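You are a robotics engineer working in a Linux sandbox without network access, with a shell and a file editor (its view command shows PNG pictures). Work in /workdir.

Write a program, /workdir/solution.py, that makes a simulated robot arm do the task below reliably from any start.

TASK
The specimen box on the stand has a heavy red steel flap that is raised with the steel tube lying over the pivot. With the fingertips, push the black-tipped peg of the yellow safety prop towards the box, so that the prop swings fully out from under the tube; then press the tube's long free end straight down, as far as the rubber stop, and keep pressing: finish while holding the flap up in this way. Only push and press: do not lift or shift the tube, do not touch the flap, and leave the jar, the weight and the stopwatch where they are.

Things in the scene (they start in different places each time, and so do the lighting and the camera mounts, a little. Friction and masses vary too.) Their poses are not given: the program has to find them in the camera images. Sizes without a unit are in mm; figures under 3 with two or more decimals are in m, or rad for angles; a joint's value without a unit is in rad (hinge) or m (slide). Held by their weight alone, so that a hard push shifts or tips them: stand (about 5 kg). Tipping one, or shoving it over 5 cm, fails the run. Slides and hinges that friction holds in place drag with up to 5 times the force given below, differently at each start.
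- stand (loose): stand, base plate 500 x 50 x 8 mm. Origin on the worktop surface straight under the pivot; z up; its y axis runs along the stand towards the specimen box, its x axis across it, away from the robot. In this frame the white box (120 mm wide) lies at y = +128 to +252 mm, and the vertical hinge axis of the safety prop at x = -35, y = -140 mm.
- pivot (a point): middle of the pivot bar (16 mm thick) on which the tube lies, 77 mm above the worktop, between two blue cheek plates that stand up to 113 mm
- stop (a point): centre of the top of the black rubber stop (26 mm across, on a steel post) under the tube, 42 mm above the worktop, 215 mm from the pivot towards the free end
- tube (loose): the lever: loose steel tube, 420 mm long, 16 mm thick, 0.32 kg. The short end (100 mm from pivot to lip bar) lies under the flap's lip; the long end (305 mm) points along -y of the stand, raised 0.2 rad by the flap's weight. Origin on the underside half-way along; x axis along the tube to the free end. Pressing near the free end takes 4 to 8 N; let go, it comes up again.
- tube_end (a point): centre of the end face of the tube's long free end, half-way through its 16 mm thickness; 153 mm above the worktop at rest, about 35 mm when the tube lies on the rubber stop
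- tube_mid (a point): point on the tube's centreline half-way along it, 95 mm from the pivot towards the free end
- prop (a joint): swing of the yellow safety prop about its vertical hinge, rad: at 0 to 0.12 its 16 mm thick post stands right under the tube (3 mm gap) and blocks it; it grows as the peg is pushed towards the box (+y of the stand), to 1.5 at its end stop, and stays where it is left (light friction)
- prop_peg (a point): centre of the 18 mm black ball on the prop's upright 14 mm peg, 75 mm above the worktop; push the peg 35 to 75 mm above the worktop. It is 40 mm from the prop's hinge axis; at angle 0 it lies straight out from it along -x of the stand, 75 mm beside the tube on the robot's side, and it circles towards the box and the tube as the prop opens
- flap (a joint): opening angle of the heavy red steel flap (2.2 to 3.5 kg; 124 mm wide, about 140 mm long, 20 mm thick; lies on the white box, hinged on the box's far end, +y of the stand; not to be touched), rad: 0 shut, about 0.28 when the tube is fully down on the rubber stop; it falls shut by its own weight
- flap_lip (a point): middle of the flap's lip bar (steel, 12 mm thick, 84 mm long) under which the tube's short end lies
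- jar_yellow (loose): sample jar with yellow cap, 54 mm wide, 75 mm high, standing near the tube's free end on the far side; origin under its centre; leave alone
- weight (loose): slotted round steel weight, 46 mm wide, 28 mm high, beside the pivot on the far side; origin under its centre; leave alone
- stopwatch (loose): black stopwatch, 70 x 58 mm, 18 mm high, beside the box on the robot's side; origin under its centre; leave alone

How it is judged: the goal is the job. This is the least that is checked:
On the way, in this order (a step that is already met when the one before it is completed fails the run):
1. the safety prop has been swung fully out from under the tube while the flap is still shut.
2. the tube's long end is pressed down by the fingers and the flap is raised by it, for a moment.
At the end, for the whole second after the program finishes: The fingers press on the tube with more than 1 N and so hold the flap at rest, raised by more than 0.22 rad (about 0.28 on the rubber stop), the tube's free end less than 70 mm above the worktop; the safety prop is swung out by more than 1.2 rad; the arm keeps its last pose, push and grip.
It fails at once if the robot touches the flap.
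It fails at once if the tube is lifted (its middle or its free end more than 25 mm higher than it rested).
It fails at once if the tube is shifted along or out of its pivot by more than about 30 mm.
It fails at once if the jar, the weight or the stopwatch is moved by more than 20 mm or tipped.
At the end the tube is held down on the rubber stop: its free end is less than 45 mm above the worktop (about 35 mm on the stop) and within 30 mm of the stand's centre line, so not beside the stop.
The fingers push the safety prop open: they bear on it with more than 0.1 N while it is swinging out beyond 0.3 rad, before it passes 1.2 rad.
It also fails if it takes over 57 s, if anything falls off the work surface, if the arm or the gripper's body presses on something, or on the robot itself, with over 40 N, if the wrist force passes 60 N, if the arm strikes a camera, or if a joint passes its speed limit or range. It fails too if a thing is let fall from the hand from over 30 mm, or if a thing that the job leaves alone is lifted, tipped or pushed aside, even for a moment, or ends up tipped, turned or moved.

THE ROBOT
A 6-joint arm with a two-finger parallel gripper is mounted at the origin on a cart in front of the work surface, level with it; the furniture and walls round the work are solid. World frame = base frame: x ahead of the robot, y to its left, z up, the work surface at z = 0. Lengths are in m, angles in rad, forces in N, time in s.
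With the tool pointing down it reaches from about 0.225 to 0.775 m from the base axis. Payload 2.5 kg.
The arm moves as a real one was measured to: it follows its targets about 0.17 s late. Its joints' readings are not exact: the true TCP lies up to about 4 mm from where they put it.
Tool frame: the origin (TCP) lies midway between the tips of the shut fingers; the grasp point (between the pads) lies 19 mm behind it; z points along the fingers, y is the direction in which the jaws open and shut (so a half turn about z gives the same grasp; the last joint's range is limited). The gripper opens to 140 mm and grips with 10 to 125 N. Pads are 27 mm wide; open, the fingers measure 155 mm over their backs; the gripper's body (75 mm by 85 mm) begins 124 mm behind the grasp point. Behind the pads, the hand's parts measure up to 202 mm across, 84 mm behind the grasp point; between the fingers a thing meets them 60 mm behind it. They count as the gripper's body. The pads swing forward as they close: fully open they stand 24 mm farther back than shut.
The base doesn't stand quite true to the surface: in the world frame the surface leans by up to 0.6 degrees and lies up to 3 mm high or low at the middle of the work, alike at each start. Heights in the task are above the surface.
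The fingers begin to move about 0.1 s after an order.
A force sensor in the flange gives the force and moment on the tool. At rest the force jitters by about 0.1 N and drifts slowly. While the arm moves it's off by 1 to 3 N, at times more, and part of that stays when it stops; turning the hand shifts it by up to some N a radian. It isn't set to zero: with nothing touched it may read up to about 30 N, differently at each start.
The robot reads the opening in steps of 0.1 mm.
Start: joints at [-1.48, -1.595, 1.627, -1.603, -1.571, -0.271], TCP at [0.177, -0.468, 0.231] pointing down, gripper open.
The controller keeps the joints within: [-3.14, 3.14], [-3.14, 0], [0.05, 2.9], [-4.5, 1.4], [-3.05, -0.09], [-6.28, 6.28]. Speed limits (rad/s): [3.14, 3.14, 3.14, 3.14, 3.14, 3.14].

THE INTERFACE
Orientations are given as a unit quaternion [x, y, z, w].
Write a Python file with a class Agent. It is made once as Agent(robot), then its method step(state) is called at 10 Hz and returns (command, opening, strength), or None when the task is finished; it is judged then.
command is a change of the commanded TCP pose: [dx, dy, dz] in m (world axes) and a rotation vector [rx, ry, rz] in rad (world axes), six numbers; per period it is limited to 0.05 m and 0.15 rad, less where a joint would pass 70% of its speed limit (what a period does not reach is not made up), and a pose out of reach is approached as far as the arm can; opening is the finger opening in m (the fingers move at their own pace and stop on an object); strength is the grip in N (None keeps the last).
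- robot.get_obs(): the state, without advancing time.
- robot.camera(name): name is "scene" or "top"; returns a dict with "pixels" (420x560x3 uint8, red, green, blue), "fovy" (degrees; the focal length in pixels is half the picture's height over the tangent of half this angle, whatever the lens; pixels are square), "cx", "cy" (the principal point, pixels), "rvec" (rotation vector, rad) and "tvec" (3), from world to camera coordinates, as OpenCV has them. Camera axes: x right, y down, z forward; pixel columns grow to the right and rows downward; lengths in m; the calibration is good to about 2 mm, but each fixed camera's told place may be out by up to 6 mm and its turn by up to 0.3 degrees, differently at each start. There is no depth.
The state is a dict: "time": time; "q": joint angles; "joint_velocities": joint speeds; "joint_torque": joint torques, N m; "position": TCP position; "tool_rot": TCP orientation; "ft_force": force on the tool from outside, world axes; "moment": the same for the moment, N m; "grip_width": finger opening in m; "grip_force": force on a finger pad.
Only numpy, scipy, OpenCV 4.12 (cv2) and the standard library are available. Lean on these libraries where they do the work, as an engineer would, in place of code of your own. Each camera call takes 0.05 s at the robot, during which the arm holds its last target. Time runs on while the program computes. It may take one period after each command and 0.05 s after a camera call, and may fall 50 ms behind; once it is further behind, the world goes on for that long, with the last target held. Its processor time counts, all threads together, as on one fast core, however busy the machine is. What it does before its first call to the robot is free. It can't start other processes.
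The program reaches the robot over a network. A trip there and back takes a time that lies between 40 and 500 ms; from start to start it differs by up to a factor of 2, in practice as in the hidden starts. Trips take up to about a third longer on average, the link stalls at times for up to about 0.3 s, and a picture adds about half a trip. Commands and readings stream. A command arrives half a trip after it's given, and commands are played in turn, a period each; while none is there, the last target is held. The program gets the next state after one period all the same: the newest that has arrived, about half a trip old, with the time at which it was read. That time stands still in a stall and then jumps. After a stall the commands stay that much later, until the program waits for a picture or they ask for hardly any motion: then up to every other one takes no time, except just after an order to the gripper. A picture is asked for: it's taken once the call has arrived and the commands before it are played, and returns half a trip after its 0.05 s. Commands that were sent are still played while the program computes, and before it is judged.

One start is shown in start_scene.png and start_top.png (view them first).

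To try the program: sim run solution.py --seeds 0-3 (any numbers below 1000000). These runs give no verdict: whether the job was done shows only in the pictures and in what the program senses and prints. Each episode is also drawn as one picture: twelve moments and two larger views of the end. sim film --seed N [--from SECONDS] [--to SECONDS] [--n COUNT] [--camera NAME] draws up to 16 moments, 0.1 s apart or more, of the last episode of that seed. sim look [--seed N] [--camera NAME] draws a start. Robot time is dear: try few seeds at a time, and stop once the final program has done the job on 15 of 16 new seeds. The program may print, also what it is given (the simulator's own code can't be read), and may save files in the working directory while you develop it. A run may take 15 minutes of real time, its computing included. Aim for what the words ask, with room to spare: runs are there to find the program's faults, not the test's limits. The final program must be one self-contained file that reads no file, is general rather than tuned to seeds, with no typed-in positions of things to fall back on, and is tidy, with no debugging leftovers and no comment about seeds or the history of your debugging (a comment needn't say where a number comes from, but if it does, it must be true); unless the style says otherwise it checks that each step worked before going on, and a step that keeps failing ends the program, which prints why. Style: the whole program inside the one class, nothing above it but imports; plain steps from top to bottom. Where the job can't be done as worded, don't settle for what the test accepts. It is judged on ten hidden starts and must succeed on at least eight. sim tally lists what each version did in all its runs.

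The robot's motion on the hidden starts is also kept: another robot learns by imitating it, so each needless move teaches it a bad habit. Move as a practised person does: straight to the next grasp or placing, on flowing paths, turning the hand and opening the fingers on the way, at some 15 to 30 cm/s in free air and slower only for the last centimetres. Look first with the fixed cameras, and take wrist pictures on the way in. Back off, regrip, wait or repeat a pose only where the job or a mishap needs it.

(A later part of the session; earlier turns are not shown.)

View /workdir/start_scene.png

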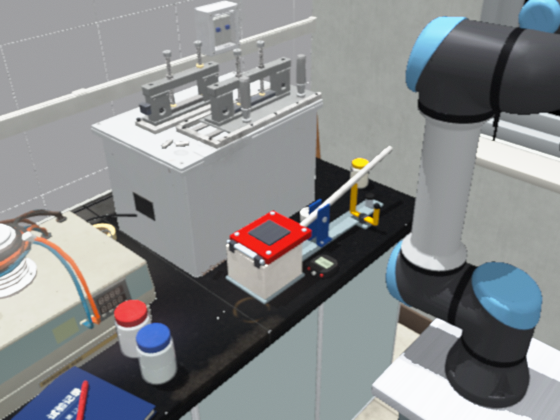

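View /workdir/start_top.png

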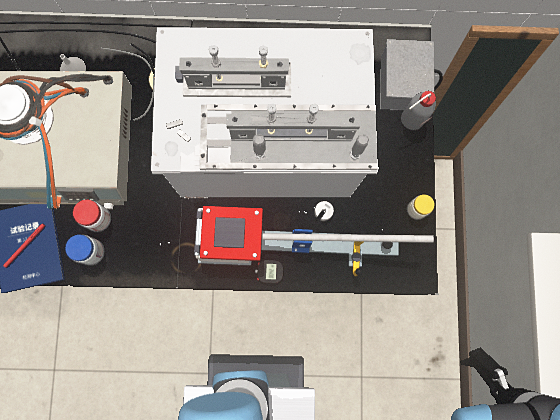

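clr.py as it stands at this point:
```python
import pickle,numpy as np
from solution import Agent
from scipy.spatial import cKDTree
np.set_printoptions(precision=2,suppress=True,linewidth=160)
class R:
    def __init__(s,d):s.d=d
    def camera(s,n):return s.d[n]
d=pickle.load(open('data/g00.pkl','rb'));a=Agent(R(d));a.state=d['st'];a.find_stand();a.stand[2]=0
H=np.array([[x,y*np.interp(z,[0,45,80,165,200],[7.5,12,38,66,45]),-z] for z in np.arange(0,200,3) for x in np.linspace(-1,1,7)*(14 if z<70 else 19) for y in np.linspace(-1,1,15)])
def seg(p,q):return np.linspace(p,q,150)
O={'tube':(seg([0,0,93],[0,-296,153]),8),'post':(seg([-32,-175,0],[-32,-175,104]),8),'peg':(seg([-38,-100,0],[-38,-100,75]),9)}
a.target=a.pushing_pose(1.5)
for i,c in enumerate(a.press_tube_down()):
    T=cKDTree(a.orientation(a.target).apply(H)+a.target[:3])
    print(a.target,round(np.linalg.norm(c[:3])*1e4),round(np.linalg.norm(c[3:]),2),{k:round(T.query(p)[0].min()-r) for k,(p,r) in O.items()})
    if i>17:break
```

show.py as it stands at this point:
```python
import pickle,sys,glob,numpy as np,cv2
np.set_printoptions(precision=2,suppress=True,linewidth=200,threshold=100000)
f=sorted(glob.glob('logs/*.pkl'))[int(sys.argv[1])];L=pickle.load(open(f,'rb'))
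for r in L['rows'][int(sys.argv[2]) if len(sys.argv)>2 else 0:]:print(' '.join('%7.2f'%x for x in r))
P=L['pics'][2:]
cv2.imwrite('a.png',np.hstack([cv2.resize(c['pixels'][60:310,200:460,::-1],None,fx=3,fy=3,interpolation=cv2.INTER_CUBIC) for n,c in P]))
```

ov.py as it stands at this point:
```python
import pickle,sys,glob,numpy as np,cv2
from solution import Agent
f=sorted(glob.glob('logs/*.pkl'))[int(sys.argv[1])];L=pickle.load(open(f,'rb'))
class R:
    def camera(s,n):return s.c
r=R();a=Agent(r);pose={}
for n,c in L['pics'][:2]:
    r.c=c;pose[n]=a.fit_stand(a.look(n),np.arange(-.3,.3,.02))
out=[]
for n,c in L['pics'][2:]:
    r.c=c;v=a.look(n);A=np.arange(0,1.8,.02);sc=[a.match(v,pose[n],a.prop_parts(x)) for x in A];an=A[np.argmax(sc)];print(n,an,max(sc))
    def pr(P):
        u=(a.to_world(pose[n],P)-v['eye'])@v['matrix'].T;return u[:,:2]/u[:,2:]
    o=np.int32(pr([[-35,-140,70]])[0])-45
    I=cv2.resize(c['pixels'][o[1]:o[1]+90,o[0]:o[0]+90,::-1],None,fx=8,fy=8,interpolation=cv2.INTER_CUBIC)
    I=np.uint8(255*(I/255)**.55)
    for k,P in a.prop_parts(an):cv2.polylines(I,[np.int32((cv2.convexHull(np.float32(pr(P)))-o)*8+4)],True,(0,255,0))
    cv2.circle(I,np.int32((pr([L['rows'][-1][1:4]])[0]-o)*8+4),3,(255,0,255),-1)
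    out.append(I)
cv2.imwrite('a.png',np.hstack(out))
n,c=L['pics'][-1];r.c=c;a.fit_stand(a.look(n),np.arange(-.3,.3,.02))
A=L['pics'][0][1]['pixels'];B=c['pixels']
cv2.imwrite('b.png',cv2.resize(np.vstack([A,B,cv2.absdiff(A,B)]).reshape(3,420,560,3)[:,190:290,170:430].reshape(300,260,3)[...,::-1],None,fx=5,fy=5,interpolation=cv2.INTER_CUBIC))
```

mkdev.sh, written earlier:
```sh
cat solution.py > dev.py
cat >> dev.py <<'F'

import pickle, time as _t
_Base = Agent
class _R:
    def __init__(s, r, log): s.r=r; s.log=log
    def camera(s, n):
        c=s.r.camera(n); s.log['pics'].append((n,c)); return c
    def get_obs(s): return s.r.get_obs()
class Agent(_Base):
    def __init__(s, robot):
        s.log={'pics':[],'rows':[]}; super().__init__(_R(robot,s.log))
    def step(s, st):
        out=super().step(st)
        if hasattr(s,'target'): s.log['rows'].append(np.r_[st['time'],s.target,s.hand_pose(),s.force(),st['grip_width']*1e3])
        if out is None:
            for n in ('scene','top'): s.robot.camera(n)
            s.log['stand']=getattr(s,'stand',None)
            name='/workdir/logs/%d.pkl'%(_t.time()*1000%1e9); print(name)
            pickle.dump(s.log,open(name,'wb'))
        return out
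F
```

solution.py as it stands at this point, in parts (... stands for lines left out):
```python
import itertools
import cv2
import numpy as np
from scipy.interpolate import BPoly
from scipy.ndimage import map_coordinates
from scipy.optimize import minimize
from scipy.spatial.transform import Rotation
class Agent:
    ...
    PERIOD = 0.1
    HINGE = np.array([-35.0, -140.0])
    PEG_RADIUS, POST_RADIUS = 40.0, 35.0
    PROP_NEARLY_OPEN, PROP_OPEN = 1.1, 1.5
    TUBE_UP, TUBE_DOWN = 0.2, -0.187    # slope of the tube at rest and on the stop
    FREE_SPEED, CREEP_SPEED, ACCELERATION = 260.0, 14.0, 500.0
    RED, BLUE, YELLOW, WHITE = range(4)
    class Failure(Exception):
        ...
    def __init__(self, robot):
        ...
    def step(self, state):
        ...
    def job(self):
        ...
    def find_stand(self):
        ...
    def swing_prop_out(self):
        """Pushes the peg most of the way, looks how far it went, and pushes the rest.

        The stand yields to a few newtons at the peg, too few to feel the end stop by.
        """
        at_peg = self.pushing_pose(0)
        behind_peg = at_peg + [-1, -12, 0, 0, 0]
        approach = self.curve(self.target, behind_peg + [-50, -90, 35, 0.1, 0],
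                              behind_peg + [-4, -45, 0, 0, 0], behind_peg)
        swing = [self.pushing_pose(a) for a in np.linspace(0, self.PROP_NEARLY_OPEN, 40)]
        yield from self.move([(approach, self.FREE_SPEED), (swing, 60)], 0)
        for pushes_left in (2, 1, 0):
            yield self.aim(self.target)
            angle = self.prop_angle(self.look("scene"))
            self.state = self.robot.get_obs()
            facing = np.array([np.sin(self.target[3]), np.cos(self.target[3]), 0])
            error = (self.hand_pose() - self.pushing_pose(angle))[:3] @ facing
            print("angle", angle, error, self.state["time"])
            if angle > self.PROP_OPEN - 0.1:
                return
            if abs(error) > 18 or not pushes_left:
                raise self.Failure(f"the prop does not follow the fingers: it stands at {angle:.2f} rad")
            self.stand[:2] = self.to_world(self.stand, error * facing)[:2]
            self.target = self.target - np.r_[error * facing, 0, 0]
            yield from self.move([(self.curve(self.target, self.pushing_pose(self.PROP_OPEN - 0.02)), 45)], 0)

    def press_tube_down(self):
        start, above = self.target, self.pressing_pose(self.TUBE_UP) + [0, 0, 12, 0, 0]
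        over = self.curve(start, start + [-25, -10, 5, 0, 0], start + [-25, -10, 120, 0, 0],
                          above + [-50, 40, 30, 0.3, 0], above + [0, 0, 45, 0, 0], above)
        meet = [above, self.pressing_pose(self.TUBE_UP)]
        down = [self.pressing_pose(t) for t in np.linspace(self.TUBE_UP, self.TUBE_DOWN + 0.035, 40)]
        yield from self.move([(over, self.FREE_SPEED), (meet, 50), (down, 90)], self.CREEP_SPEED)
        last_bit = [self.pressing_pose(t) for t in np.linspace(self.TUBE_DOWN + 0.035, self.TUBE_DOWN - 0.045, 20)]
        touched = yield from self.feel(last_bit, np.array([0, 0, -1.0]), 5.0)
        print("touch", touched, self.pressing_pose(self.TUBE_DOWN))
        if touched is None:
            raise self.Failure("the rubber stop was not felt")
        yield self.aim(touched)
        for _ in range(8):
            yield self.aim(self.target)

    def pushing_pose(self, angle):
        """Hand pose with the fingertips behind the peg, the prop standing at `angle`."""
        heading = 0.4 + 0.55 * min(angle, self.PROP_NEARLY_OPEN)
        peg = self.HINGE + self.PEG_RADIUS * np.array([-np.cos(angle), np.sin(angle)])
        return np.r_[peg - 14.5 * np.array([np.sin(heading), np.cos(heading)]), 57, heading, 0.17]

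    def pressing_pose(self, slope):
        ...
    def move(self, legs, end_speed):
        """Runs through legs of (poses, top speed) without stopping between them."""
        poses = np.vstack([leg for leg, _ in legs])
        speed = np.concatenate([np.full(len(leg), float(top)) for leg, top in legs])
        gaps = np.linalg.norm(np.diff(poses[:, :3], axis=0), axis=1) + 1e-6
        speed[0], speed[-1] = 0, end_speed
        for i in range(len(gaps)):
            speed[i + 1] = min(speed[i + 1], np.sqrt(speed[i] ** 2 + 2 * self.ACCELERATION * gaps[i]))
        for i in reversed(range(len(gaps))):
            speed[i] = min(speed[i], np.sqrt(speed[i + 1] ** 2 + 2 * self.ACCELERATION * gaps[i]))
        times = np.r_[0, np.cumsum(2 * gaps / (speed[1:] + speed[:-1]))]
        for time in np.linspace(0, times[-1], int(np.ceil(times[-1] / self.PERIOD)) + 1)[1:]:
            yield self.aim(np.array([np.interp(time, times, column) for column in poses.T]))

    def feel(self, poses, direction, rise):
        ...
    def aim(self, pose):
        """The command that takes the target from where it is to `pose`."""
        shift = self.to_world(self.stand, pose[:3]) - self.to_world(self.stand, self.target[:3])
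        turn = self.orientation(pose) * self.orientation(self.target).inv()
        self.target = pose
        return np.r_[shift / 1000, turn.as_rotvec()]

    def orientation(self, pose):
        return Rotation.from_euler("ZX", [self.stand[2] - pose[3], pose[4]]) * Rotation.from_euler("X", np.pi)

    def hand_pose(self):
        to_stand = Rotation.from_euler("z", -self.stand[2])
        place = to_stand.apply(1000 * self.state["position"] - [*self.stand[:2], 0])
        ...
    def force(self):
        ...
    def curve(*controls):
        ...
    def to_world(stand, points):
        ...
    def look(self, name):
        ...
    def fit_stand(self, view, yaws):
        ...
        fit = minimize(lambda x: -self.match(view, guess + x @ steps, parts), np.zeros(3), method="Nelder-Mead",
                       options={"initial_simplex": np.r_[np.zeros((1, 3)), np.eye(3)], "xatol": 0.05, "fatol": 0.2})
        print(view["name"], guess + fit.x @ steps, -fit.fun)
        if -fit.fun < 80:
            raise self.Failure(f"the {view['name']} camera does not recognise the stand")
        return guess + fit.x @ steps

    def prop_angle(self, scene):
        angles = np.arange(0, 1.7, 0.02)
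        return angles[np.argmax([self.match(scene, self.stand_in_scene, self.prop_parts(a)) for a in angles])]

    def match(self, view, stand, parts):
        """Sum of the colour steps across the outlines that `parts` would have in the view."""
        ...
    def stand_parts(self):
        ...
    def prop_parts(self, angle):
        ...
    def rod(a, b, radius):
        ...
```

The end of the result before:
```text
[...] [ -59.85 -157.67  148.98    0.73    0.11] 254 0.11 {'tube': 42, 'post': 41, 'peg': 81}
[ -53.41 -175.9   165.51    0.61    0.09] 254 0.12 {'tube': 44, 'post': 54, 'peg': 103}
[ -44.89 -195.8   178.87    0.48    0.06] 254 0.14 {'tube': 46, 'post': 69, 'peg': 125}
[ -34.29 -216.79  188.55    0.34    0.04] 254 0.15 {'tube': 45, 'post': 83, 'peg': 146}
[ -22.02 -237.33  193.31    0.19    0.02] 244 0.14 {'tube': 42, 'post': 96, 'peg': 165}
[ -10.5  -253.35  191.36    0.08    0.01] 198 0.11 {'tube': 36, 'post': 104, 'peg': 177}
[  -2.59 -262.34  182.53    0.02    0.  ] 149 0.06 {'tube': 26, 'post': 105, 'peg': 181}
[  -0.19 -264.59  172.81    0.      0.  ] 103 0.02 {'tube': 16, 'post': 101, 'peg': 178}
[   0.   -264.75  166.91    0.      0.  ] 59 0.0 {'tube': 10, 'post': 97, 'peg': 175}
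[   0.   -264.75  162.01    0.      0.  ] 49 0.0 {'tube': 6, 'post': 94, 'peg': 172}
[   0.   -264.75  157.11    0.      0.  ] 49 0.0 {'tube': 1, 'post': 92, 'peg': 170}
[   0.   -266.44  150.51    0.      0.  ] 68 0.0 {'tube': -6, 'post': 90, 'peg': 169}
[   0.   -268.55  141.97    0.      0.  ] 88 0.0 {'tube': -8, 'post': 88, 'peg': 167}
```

```bash
cd /workdir; python3 - <<'E'
s=open('solution.py').read()
s=s.replace('''        gaps = np.linalg.norm(np.diff(poses[:, :3], axis=0), axis=1) + 1e-6
''','''        steps = np.diff(poses, axis=0)
        gaps = np.maximum(np.linalg.norm(steps[:, :3], axis=1),
                          np.linalg.norm(steps[:, 3:], axis=1) * speed[1:] / self.TURN_SPEED) + 1e-6
''')
s=s.replace("    RED, BLUE","    TURN_SPEED = 1.2\n    RED, BLUE")
s=s.replace("start + [-25, -10, 5, 0, 0], start + [-25, -10, 120, 0, 0]","start + [-15, -8, 10, 0, 0], start + [-15, -20, 110, -0.4, 0]").replace("[-50, 40, 30, 0.3, 0]","[-35, 30, 20, 0.1, 0]").replace("[0, 0, 45, 0, 0]","[0, 0, 35, 0, 0]")
open('solution.py','w').write(s)
E
python3 clr.py; sh mkdev.sh; sim run dev.py --seeds 0; python3 show.py -1 14; cp a.png b.png;  python3 ov.py -1
```

View /workdir/a.png

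View /workdir/b.png

```text
top [498.5  -69.81  -0.04] 225.52511596679688
scene [501.5  -74.16  -0.04] 172.3367156982422
[ -51.72 -108.83   58.62    1.      0.17] 25 0.0 {'tube': 23, 'post': 44, 'peg': 0}
[ -54.72 -111.36   64.93    0.98    0.17] 74 0.02 {'tube': 29, 'post': 44, 'peg': 4}
[ -57.14 -115.79   76.3     0.94    0.17] 124 0.04 {'tube': 36, 'post': 41, 'peg': 9}
[ -58.18 -123.18   92.06    0.87    0.16] 174 0.07 {'tube': 37, 'post': 35, 'peg': 20}
[ -57.25 -134.55  110.85    0.76    0.15] 220 0.1 {'tube': 34, 'post': 25, 'peg': 39}
[ -54.16 -149.37  129.62    0.65    0.13] 241 0.12 {'tube': 31, 'post': 23, 'peg': 61}
[ -49.41 -165.93  146.02    0.53    0.11] 238 0.12 {'tube': 31, 'post': 34, 'peg': 82}
[ -43.11 -184.15  160.28    0.41    0.09] 240 0.12 {'tube': 33, 'post': 49, 'peg': 104}
[ -35.11 -204.08  172.41    0.29    0.06] 247 0.12 {'tube': 34, 'post': 64, 'peg': 126}
[ -25.12 -225.56  181.84    0.18    0.04] 255 0.12 {'tube': 34, 'post': 80, 'peg': 149}
[ -14.78 -244.45  186.24    0.09    0.02] 220 0.09 {'tube': 33, 'post': 94, 'peg': 167}
[  -5.5  -258.36  184.12    0.02    0.  ] 169 0.06 {'tube': 28, 'post': 103, 'peg': 178}
[  -0.61 -264.17  175.26    0.      0.  ] 117 0.02 {'tube': 19, 'post': 102, 'peg': 178}
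[   0.   -264.75  168.24    0.      0.  ] 71 0.0 {'tube': 12, 'post': 98, 'peg': 175}
[   0.   -264.75  163.25    0.      0.  ] 50 0.0 {'tube': 7, 'post': 95, 'peg': 173}
[   0.   -264.75  158.26    0.      0.  ] 50 0.0 {'tube': 2, 'post': 92, 'peg': 171}
[   0.   -265.98  152.24    0.      0.  ] 61 0.0 {'tube': -4, 'post': 90, 'peg': 169}
[   0.   -268.16  143.64    0.      0.  ] 89 0.0 {'tube': -8, 'post': 88, 'peg': 167}
[   0.   -270.1   134.87    0.      0.  ] 90 0.0 {'tube': -8, 'post': 87, 'peg': 166}
seed 0: ran (5.53 s, 0.05 s of it while the program computed)
  peaks (forces smoothed over 0.04 s; joint_speed as a share of its limit): {'wrist_N': 7.04, 'joint_speed': 0.29}
  printed:
    top [ 5.16416927e+02 -3.17506055e+01  9.51229368e-02] 265.1533508300781
    scene [ 5.03951352e+02 -3.58487378e+01  9.42253931e-02] 146.1515655517578
    angle 0.54 19.978056790473282 3.7667
    Stopped: the prop does not follow the fingers: it stands at 0.54 rad
    /workdir/logs/226196125.pkl
seed 0 drawn, picture: /workdir/pics/film_10_0.png
1 run
   1.82 -140.68 -247.13   93.33    0.56    0.15 -211.77 -299.37  136.69    0.78    0.11    0.71    5.45   -8.66    0.00
   1.93 -123.40 -232.26   82.59    0.51    0.16 -193.23 -286.74  125.55    0.72    0.12    1.72    5.57   -9.40    0.00
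   2.02 -107.10 -216.00   72.34    0.46    0.16 -174.82 -273.71  114.42    0.66    0.13    0.70    5.70   -9.98    0.00
   2.13  -93.33 -198.22   63.64    0.42    0.17 -155.17 -259.04  102.44    0.60    0.14   -0.57    5.35   -8.77    0.00
   2.23  -84.99 -181.21   58.53    0.41    0.17 -137.49 -244.77   91.54    0.55    0.15   -1.03    5.45   -8.87    0.00
   2.33  -81.78 -166.70   57.01    0.40    0.17 -120.55 -229.43   80.97    0.50    0.16   -0.03    5.85   -9.47    0.00
   2.42  -80.98 -157.38   57.00    0.40    0.17 -107.61 -215.62   72.83    0.46    0.16   -0.32    4.51   -9.43    0.00
   2.53  -81.07 -150.19   57.00    0.44    0.17  -93.46 -195.57   63.93    0.43    0.17   -2.67    4.57   -8.82    0.00
   2.63  -81.27 -144.38   57.00    0.51    0.17  -86.27 -179.54   59.58    0.41    0.17   -0.50    4.70   -9.43    0.00
   2.72  -80.72 -138.59   57.00    0.59    0.17  -83.20 -168.64   57.99    0.40    0.17   -0.60    6.04  -10.34    0.00
   2.83  -79.41 -132.93   57.00    0.66    0.17  -81.52 -157.26   57.27    0.42    0.17   -0.45    4.86   -9.05    0.00
   2.92  -77.36 -127.49   57.00    0.74    0.17  -81.23 -150.46   57.11    0.46    0.17    0.41    4.36   -9.57    0.00
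   3.03  -74.59 -122.38   57.00    0.82    0.17  -81.02 -143.82   57.07    0.53    0.17   -2.39    1.49   -8.35   -0.00
   3.13  -71.14 -117.69   57.00    0.90    0.17  -80.77 -138.12   56.94    0.60    0.17   -6.78    2.18   -7.10   -0.00
   3.23  -67.19 -113.64   57.00    0.97    0.17  -79.28 -132.42   56.92    0.68    0.17   -5.94    2.86   -7.20   -0.00
   3.33  -65.38 -112.12   57.00    1.01    0.17  -77.31 -127.43   56.88    0.75    0.17   -5.40    3.44   -6.91   -0.00
   3.43  -65.38 -112.12   57.00    1.01    0.17  -74.23 -121.90   56.83    0.83    0.17   -5.91    5.26   -6.75   -0.00
   3.52  -65.38 -112.12   57.00    1.01    0.17  -66.47 -112.41   56.70    0.99    0.17   -3.34    6.50   -8.60   -0.00
top [ 5.16416927e+02 -3.17506055e+01  9.51229368e-02] 265.1533508300781
scene [ 5.03963589e+02 -3.58647036e+01  9.40470657e-02] 146.15357971191406
scene 0.52 26.552221
scene 0.58 29.110416
top 0.7000000000000001 14.775159
top [ 5.20407230e+02 -3.08648799e+01  1.14798949e-01] 250.75283813476562
```

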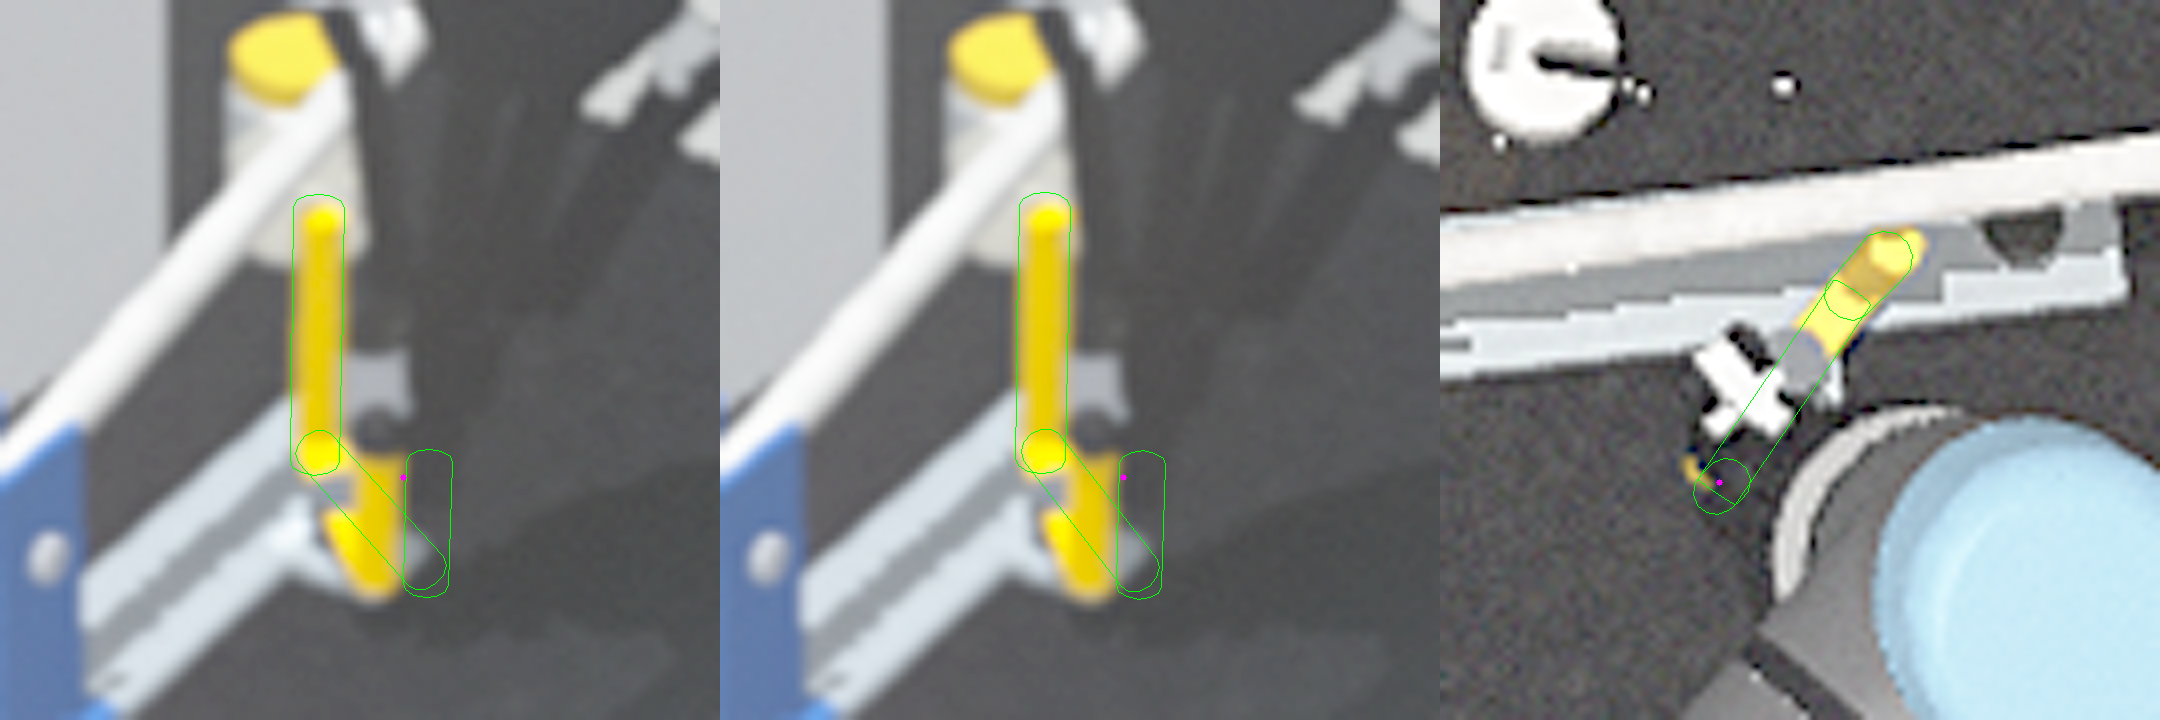

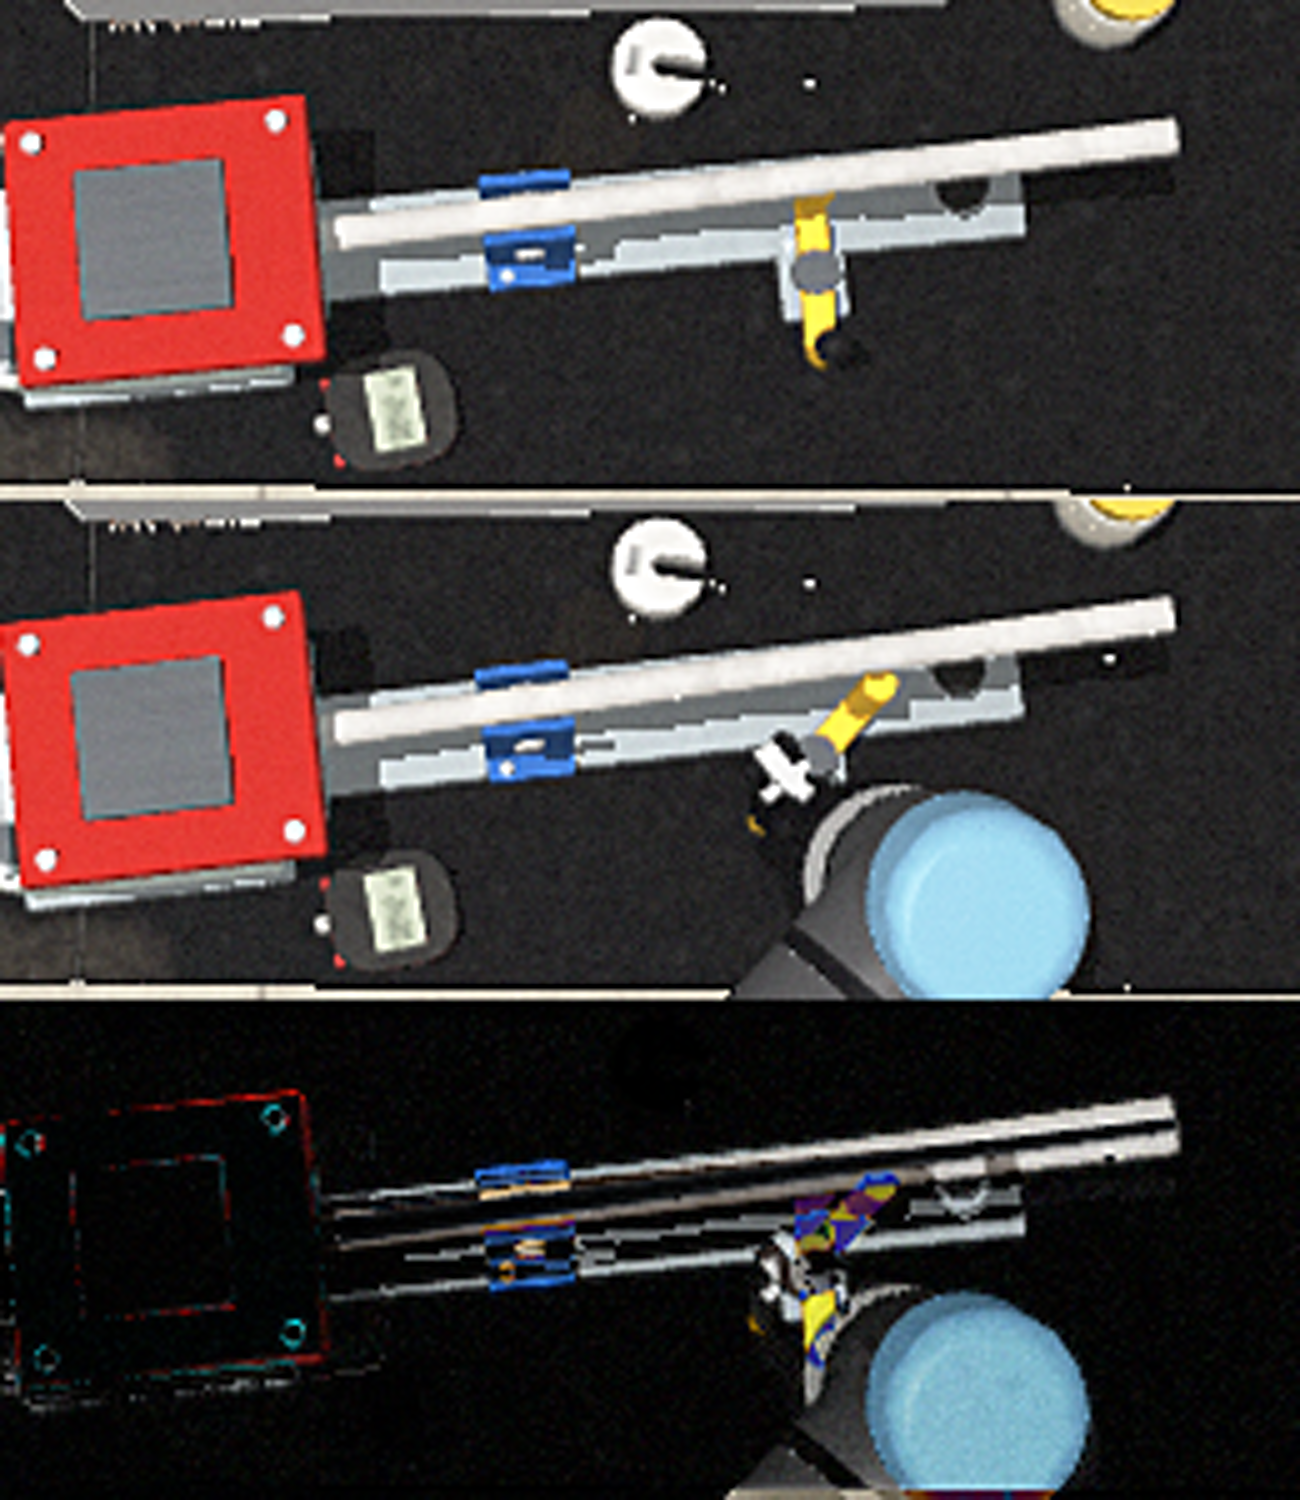

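```bash
cd /workdir; python3 - <<'E'
s=open('solution.py').read()
s=s.replace("heading = 0.4 + 0.55 * min(angle, self.PROP_NEARLY_OPEN)","heading = min(angle, self.PROP_NEARLY_OPEN) - 0.15")
s=s.replace("peg - 14.5 *","peg - 13 *")
s=s.replace("at_peg + [-1, -12, 0, 0, 0]","at_peg + [0, -12, 0, 0, 0]").replace("[-50, -90, 35, 0.1, 0]","[-50, -90, 35, 0.3, 0]")
s=s.replace('''            angle = self.prop_angle(self.look("scene"))
            self.state = self.robot.get_obs()
''','''            scene = self.look("scene")
            self.state = self.robot.get_obs()
            self.follow_stand(scene)
            angle = self.prop_angle(scene)
''')
s=s.replace('''            self.stand[:2] = self.to_world(self.stand, error * facing)[:2]
            self.target = self.target - np.r_[error * facing, 0, 0]
''','''            self.relocate(self.displaced(self.stand, [*error * facing[:2], 0]))
''')
s=s.replace('''    def prop_angle(''','''    def follow_stand(self, scene):
        """Allows for a turn of the stand about its heavy end, the way it yields to a push."""
        moves = [np.array([170 * turn, 0, turn]) for turn in np.arange(-0.02, 0.041, 0.002)]
        parts = self.stand_parts()
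        move = max(moves, key=lambda m: self.match(scene, self.displaced(self.stand_in_scene, m), parts))
        print("turn", move[2])
        self.stand_in_scene = self.displaced(self.stand_in_scene, move)
        self.relocate(self.displaced(self.stand, move))

    def prop_angle(''')
s=s.replace('''    def orientation(''','''    def relocate(self, stand):
        """Adopts a corrected stand pose; the hand's target stays where it is in the world."""
        place = self.to_world(self.stand, self.target[:3]) - [*stand[:2], 0]
        self.target = np.r_[self.to_world([0, 0, -stand[2]], place),
                            self.target[3] + stand[2] - self.stand[2], self.target[4]]
        self.stand = stand

    def displaced(self, stand, move):
        return np.r_[self.to_world(stand, [*move[:2], 0])[:2], stand[2] + move[2]]

    def orientation(''')
open('solution.py','w').write(s)
E
sh mkdev.sh; sim run dev.py --seeds 0; python3 show.py -1 17; cp a.png c.png;  python3 ov.py -1
```

View /workdir/a.png

View /workdir/c.png

```text
seed 0: ran (11.64 s, 0.07 s of it while the program computed)
  peaks (forces smoothed over 0.04 s; joint_speed as a share of its limit): {'wrist_N': 35.67, 'joint_speed': 0.4}
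  printed:
    top [ 5.16416927e+02 -3.17506055e+01  9.51229368e-02] 265.1533508300781
    scene [ 5.03951352e+02 -3.58487378e+01  9.42253931e-02] 146.1515655517578
    turn -0.004000000000000014
    angle 0.92 6.930216655174035 3.8917
    turn 0.001999999999999981
    angle 1.48 -1.5033456900325914 4.8333
    touch [ 8.69704491e-01 -2.73997948e+02  4.74260569e+01 -5.25408713e-04
     -8.12436078e-04] [   0.         -274.66764667   50.85828328    0.            0.        ]
    /workdir/logs/226268207.pkl
seed 0 drawn, picture: /workdir/pics/film_11_0.png
1 run
   2.15  -82.71 -194.25   62.32   -0.10    0.17 -145.59 -256.72  100.98    0.22    0.14   -2.81    4.75   -9.63    0.00
   2.25  -75.31 -177.20   57.92   -0.14    0.17 -127.32 -242.11   89.99    0.13    0.15   -2.29    3.17   -8.12    0.00
   2.35  -73.06 -163.62   57.00   -0.15    0.17 -109.92 -226.32   79.36    0.04    0.16   -2.19    2.29   -9.77    0.00
   2.43  -73.06 -154.43   57.00   -0.15    0.17  -96.89 -212.08   71.31   -0.03    0.16   -2.03    2.83   -9.90    0.00
   2.55  -74.14 -149.03   57.00   -0.05    0.17  -83.24 -191.67   62.86   -0.10    0.17   -1.99    2.38   -9.68    0.00
   2.65  -74.93 -144.31   57.00    0.07    0.17  -76.82 -175.94   59.07   -0.13    0.17   -1.85    2.51   -9.62    0.00
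   2.74  -75.17 -139.53   57.00    0.19    0.17  -74.31 -164.48   57.71   -0.14    0.17   -2.31    3.11  -10.18    0.00
   2.85  -74.82 -134.75   57.00    0.31    0.17  -73.78 -155.00   57.22   -0.10    0.17   -2.61    1.55   -8.93    0.00
   2.94  -73.91 -130.05   57.00    0.43    0.17  -74.28 -149.35   57.08   -0.02    0.17   -1.17    3.28   -8.89    0.00
   3.05  -72.45 -125.48   57.00    0.55    0.17  -75.07 -144.07   57.04    0.09    0.17   -4.55   -0.33   -8.29   -0.00
   3.15  -70.46 -121.13   57.00    0.66    0.17  -75.24 -139.14   56.98    0.21    0.17   -5.15    1.09   -9.61   -0.00
   3.25  -67.96 -117.04   57.00    0.78    0.17  -74.82 -134.28   56.92    0.33    0.17   -5.04    1.74   -8.30   -0.00
   3.34  -65.09 -113.39   57.00    0.90    0.17  -73.94 -129.94   56.87    0.44    0.17   -5.13    2.18   -9.31   -0.00
   3.45  -63.72 -111.91   57.00    0.95    0.17  -72.32 -125.00   56.82    0.57    0.17   -5.15    3.97   -8.03   -0.00
   3.53  -63.72 -111.91   57.00    0.95    0.17  -70.66 -121.36   56.77    0.67    0.17   -3.54    5.09  -10.14   -0.00
   3.64  -66.28 -115.35   57.00    0.95    0.17  -69.03 -116.47   56.76    0.93    0.17   -2.23    5.94   -9.53   -0.00
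   3.99  -62.49 -113.66   57.00    0.95    0.17  -68.78 -116.19   56.75    0.94    0.17   -2.55    6.75   -8.84   -0.00
   4.08  -58.71 -111.97   57.00    0.95    0.17  -68.65 -116.10   56.75    0.94    0.17   -2.87    6.19   -9.07   -0.00
   4.19  -54.92 -110.28   57.00    0.95    0.17  -67.58 -115.64   56.75    0.95    0.17   -2.92    6.09   -9.25   -0.00
   4.27  -51.14 -108.59   57.00    0.95    0.17  -65.84 -114.87   56.75    0.95    0.17   -1.98    5.59   -9.26   -0.00
   4.38  -49.20 -107.73   57.00    0.95    0.17  -62.09 -113.21   56.76    0.95    0.17   -2.88    5.90   -9.96   -0.00
   4.48  -49.20 -107.73   57.00    0.95    0.17  -58.59 -111.66   56.77    0.95    0.17   -1.92    6.27   -9.28   -0.00
   4.59  -51.38 -108.57   58.60    0.95    0.17  -50.80 -108.07   56.74    0.95    0.17   -5.18    3.22   -8.44   -0.00
   4.93  -54.36 -111.07   64.79    0.93    0.17  -50.57 -108.02   56.76    0.95    0.17   -4.61    3.41   -8.88   -0.00
   5.02  -56.79 -115.41   75.97    0.89    0.17  -50.55 -108.04   56.79    0.95    0.17   -4.63    2.99   -9.56   -0.00
   5.13  -57.88 -122.64   91.48    0.82    0.16  -51.24 -108.33   57.90    0.95    0.17    0.20    5.11  -11.11   -0.00
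   5.23  -57.03 -134.00  110.34    0.72    0.15  -52.96 -109.88   62.09    0.94    0.17    1.92    5.53   -9.93   -0.00
   5.33  -53.87 -149.39  129.85    0.60    0.13  -55.03 -112.87   69.41    0.91    0.17    1.06    6.62  -11.69    0.00
   5.43  -48.88 -166.84  146.95    0.49    0.11  -56.67 -119.07   82.77    0.85    0.16    0.70    5.88  -10.60    0.00
   5.53  -42.13 -186.23  161.78    0.37    0.08  -56.64 -128.29   98.95    0.77    0.15    0.44    5.83   -9.78    0.00
   5.63  -33.62 -207.18  174.05    0.26    0.06  -54.69 -141.20  117.28    0.67    0.14   -1.37    6.74   -9.36   -0.00
   5.72  -23.51 -228.56  182.85    0.15    0.03  -51.66 -154.14  132.30    0.58    0.12    0.06    4.47   -8.71   -0.00
   5.83  -13.36 -246.70  186.38    0.07    0.01  -46.01 -172.90  149.91    0.46    0.10   -0.71    4.27   -8.94   -0.00
   5.93   -4.50 -259.65  183.23    0.02    0.00  -38.67 -193.18  164.52    0.34    0.07   -0.29    5.58   -8.43   -0.00
   6.03   -0.41 -264.36  174.16    0.00    0.00  -30.76 -211.72  174.61    0.24    0.05   -2.05    5.12   -8.03   -0.00
   6.13    0.00 -264.75  167.67    0.00    0.00  -20.42 -232.63  182.15    0.14    0.03   -3.21    3.19   -8.79   -0.00
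   6.22    0.00 -264.75  162.72    0.00    0.00  -12.72 -246.07  183.66    0.08    0.02   -2.39    1.29   -8.46    0.00
   6.33    0.00 -264.75  157.77    0.00    0.00   -5.38 -257.40  179.84    0.03    0.01   -2.90    2.57   -8.14    0.00
   6.42    0.00 -266.17  151.54    0.00    0.00   -1.94 -262.21  173.46    0.01    0.00   -3.40    3.01   -9.82    0.00
   6.53    0.00 -268.33  142.93    0.00    0.00   -0.61 -263.99  167.07    0.00    0.00   -3.07    2.42   -9.20   -0.00
   6.63    0.00 -270.24  134.22    0.00    0.00   -0.18 -264.60  161.89    0.00    0.00   -2.90    3.61   -8.90    0.00
   6.73    0.00 -271.87  125.46    0.00    0.00   -0.01 -265.42  156.30    0.00   -0.00   -2.47    3.07   -8.88   -0.00
   6.83    0.00 -273.24  116.65    0.00    0.00    0.28 -266.89  150.44    0.00   -0.00   -2.27    4.32   -2.64   -0.00
   6.93    0.00 -274.34  107.81    0.00    0.00    0.35 -268.80  142.24   -0.00   -0.00   -2.54    4.53   -2.28   -0.00
   7.03    0.00 -275.18   98.94    0.00    0.00    0.35 -270.37  134.54   -0.00   -0.00   -2.48    3.80   -3.87   -0.00
   7.13    0.00 -275.75   90.04    0.00    0.00    0.35 -272.00  125.11   -0.00   -0.00   -3.10    5.45   -2.73   -0.00
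   7.23    0.00 -276.02   81.14    0.00    0.00    0.35 -273.25  116.28   -0.00   -0.00   -2.12    6.39   -4.05   -0.00
   7.33    0.00 -275.99   72.22    0.00    0.00    0.35 -274.20  107.40   -0.00   -0.00   -2.81    6.03   -4.04   -0.00
   7.43    0.00 -275.69   64.15    0.00    0.00    0.36 -274.94   98.50   -0.00    0.00   -2.50    6.27   -3.31    0.00
   7.53    0.00 -275.46   60.22    0.00    0.00    0.39 -275.39   89.61   -0.00    0.00   -2.03    7.94   -2.94    0.00
   7.63    0.00 -275.37   58.83    0.00    0.00    0.41 -275.53   80.70   -0.00    0.00   -2.76    8.28   -2.89    0.00
   7.72    0.00 -275.26   57.43    0.00    0.00    0.43 -275.41   73.52   -0.00    0.00   -2.14    8.96   -2.91    0.00
   7.83    0.00 -275.15   56.04    0.00    0.00    0.38 -275.02   65.50   -0.00    0.00   -2.62    9.40   -1.82    0.00
   7.92    0.00 -275.03   54.64    0.00    0.00    0.39 -274.86   61.90   -0.00    0.00   -2.34    9.72   -1.82    0.00
   8.03    0.00 -274.90   53.25    0.00    0.00    0.41 -274.75   59.46   -0.00    0.00   -2.76    9.04   -1.63    0.00
   8.13    0.00 -274.77   51.85    0.00    0.00    0.43 -274.65   57.84   -0.00    0.00   -2.30    9.34   -1.80    0.00
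   8.22    0.00 -274.63   50.46    0.00    0.00    0.44 -274.56   56.50   -0.00    0.00   -2.79    9.20   -0.71    0.00
   8.32    0.00 -274.48   49.07    0.00    0.00    0.45 -274.46   55.09   -0.00    0.00   -3.01    8.21   -0.49    0.00
   8.43    0.00 -274.32   47.68    0.00    0.00    0.45 -274.31   53.59   -0.00    0.00   -3.31    8.81   -0.69    0.00
   8.53    0.00 -274.16   46.29    0.00    0.00    0.46 -274.20   52.20   -0.00    0.00   -2.49    9.60   -0.91    0.00
   8.62    0.00 -273.98   44.90    0.00    0.00    0.47 -274.06   51.04   -0.00    0.00   -2.94    8.47   -1.02    0.00
   8.73    0.00 -273.80   43.51    0.00    0.00    0.47 -273.91   49.42   -0.00    0.00   -2.12    8.95   -0.56    0.00
   8.83    0.00 -273.62   42.12    0.00    0.00    0.50 -273.76   48.08   -0.00    0.00   -3.21   10.09    2.85    0.00
   8.93    0.87 -274.00   47.43   -0.00   -0.00    0.87 -274.00   47.43   -0.00   -0.00   -4.30   10.01   11.89    0.00
   9.03    0.87 -274.00   47.43   -0.00   -0.00    1.27 -274.35   46.89   -0.00   -0.00   -4.36    9.15   20.97    0.00
   9.13    0.87 -274.00   47.43   -0.00   -0.00    1.69 -274.69   46.47   -0.00   -0.00   -4.77    9.07   27.18    0.00
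   9.23    0.87 -274.00   47.43   -0.00   -0.00    1.66 -274.64   47.17   -0.00   -0.00   -2.93    4.78    8.54    0.00
   9.32    0.87 -274.00   47.43   -0.00   -0.00    1.45 -274.61   47.75   -0.00   -0.00   -2.43    2.45    0.12   -0.00
   9.43    0.87 -274.00   47.43   -0.00   -0.00    1.27 -274.59   48.03   -0.00   -0.00   -2.31    1.53   -2.64   -0.00
   9.53    0.87 -274.00   47.43   -0.00   -0.00    1.24 -274.61   48.11   -0.00   -0.00   -2.18    1.43   -3.36   -0.00
   9.62    0.87 -274.00   47.43   -0.00   -0.00    1.22 -274.60   48.14   -0.00   -0.00   -2.22    1.54   -3.04   -0.00
   9.72    0.87 -274.00   47.43   -0.00   -0.00    1.22 -274.60   48.16   -0.00   -0.00   -2.66    1.37   -3.64   -0.00
   9.83    0.87 -274.00   47.43   -0.00   -0.00    1.22 -274.60   48.15   -0.00   -0.00   -2.59    1.02   -3.30   -0.00
top [ 5.16416927e+02 -3.17506055e+01  9.51229368e-02] 265.1533508300781
scene [ 5.03963589e+02 -3.58647036e+01  9.40470657e-02] 146.15357971191406
scene 0.9400000000000001 33.649014
scene 1.48 31.840008
scene 1.48 46.63633
top 1.5 20.319818
top [ 5.17342433e+02 -2.75264230e+01  9.07510744e-02] 140.3485565185547
```

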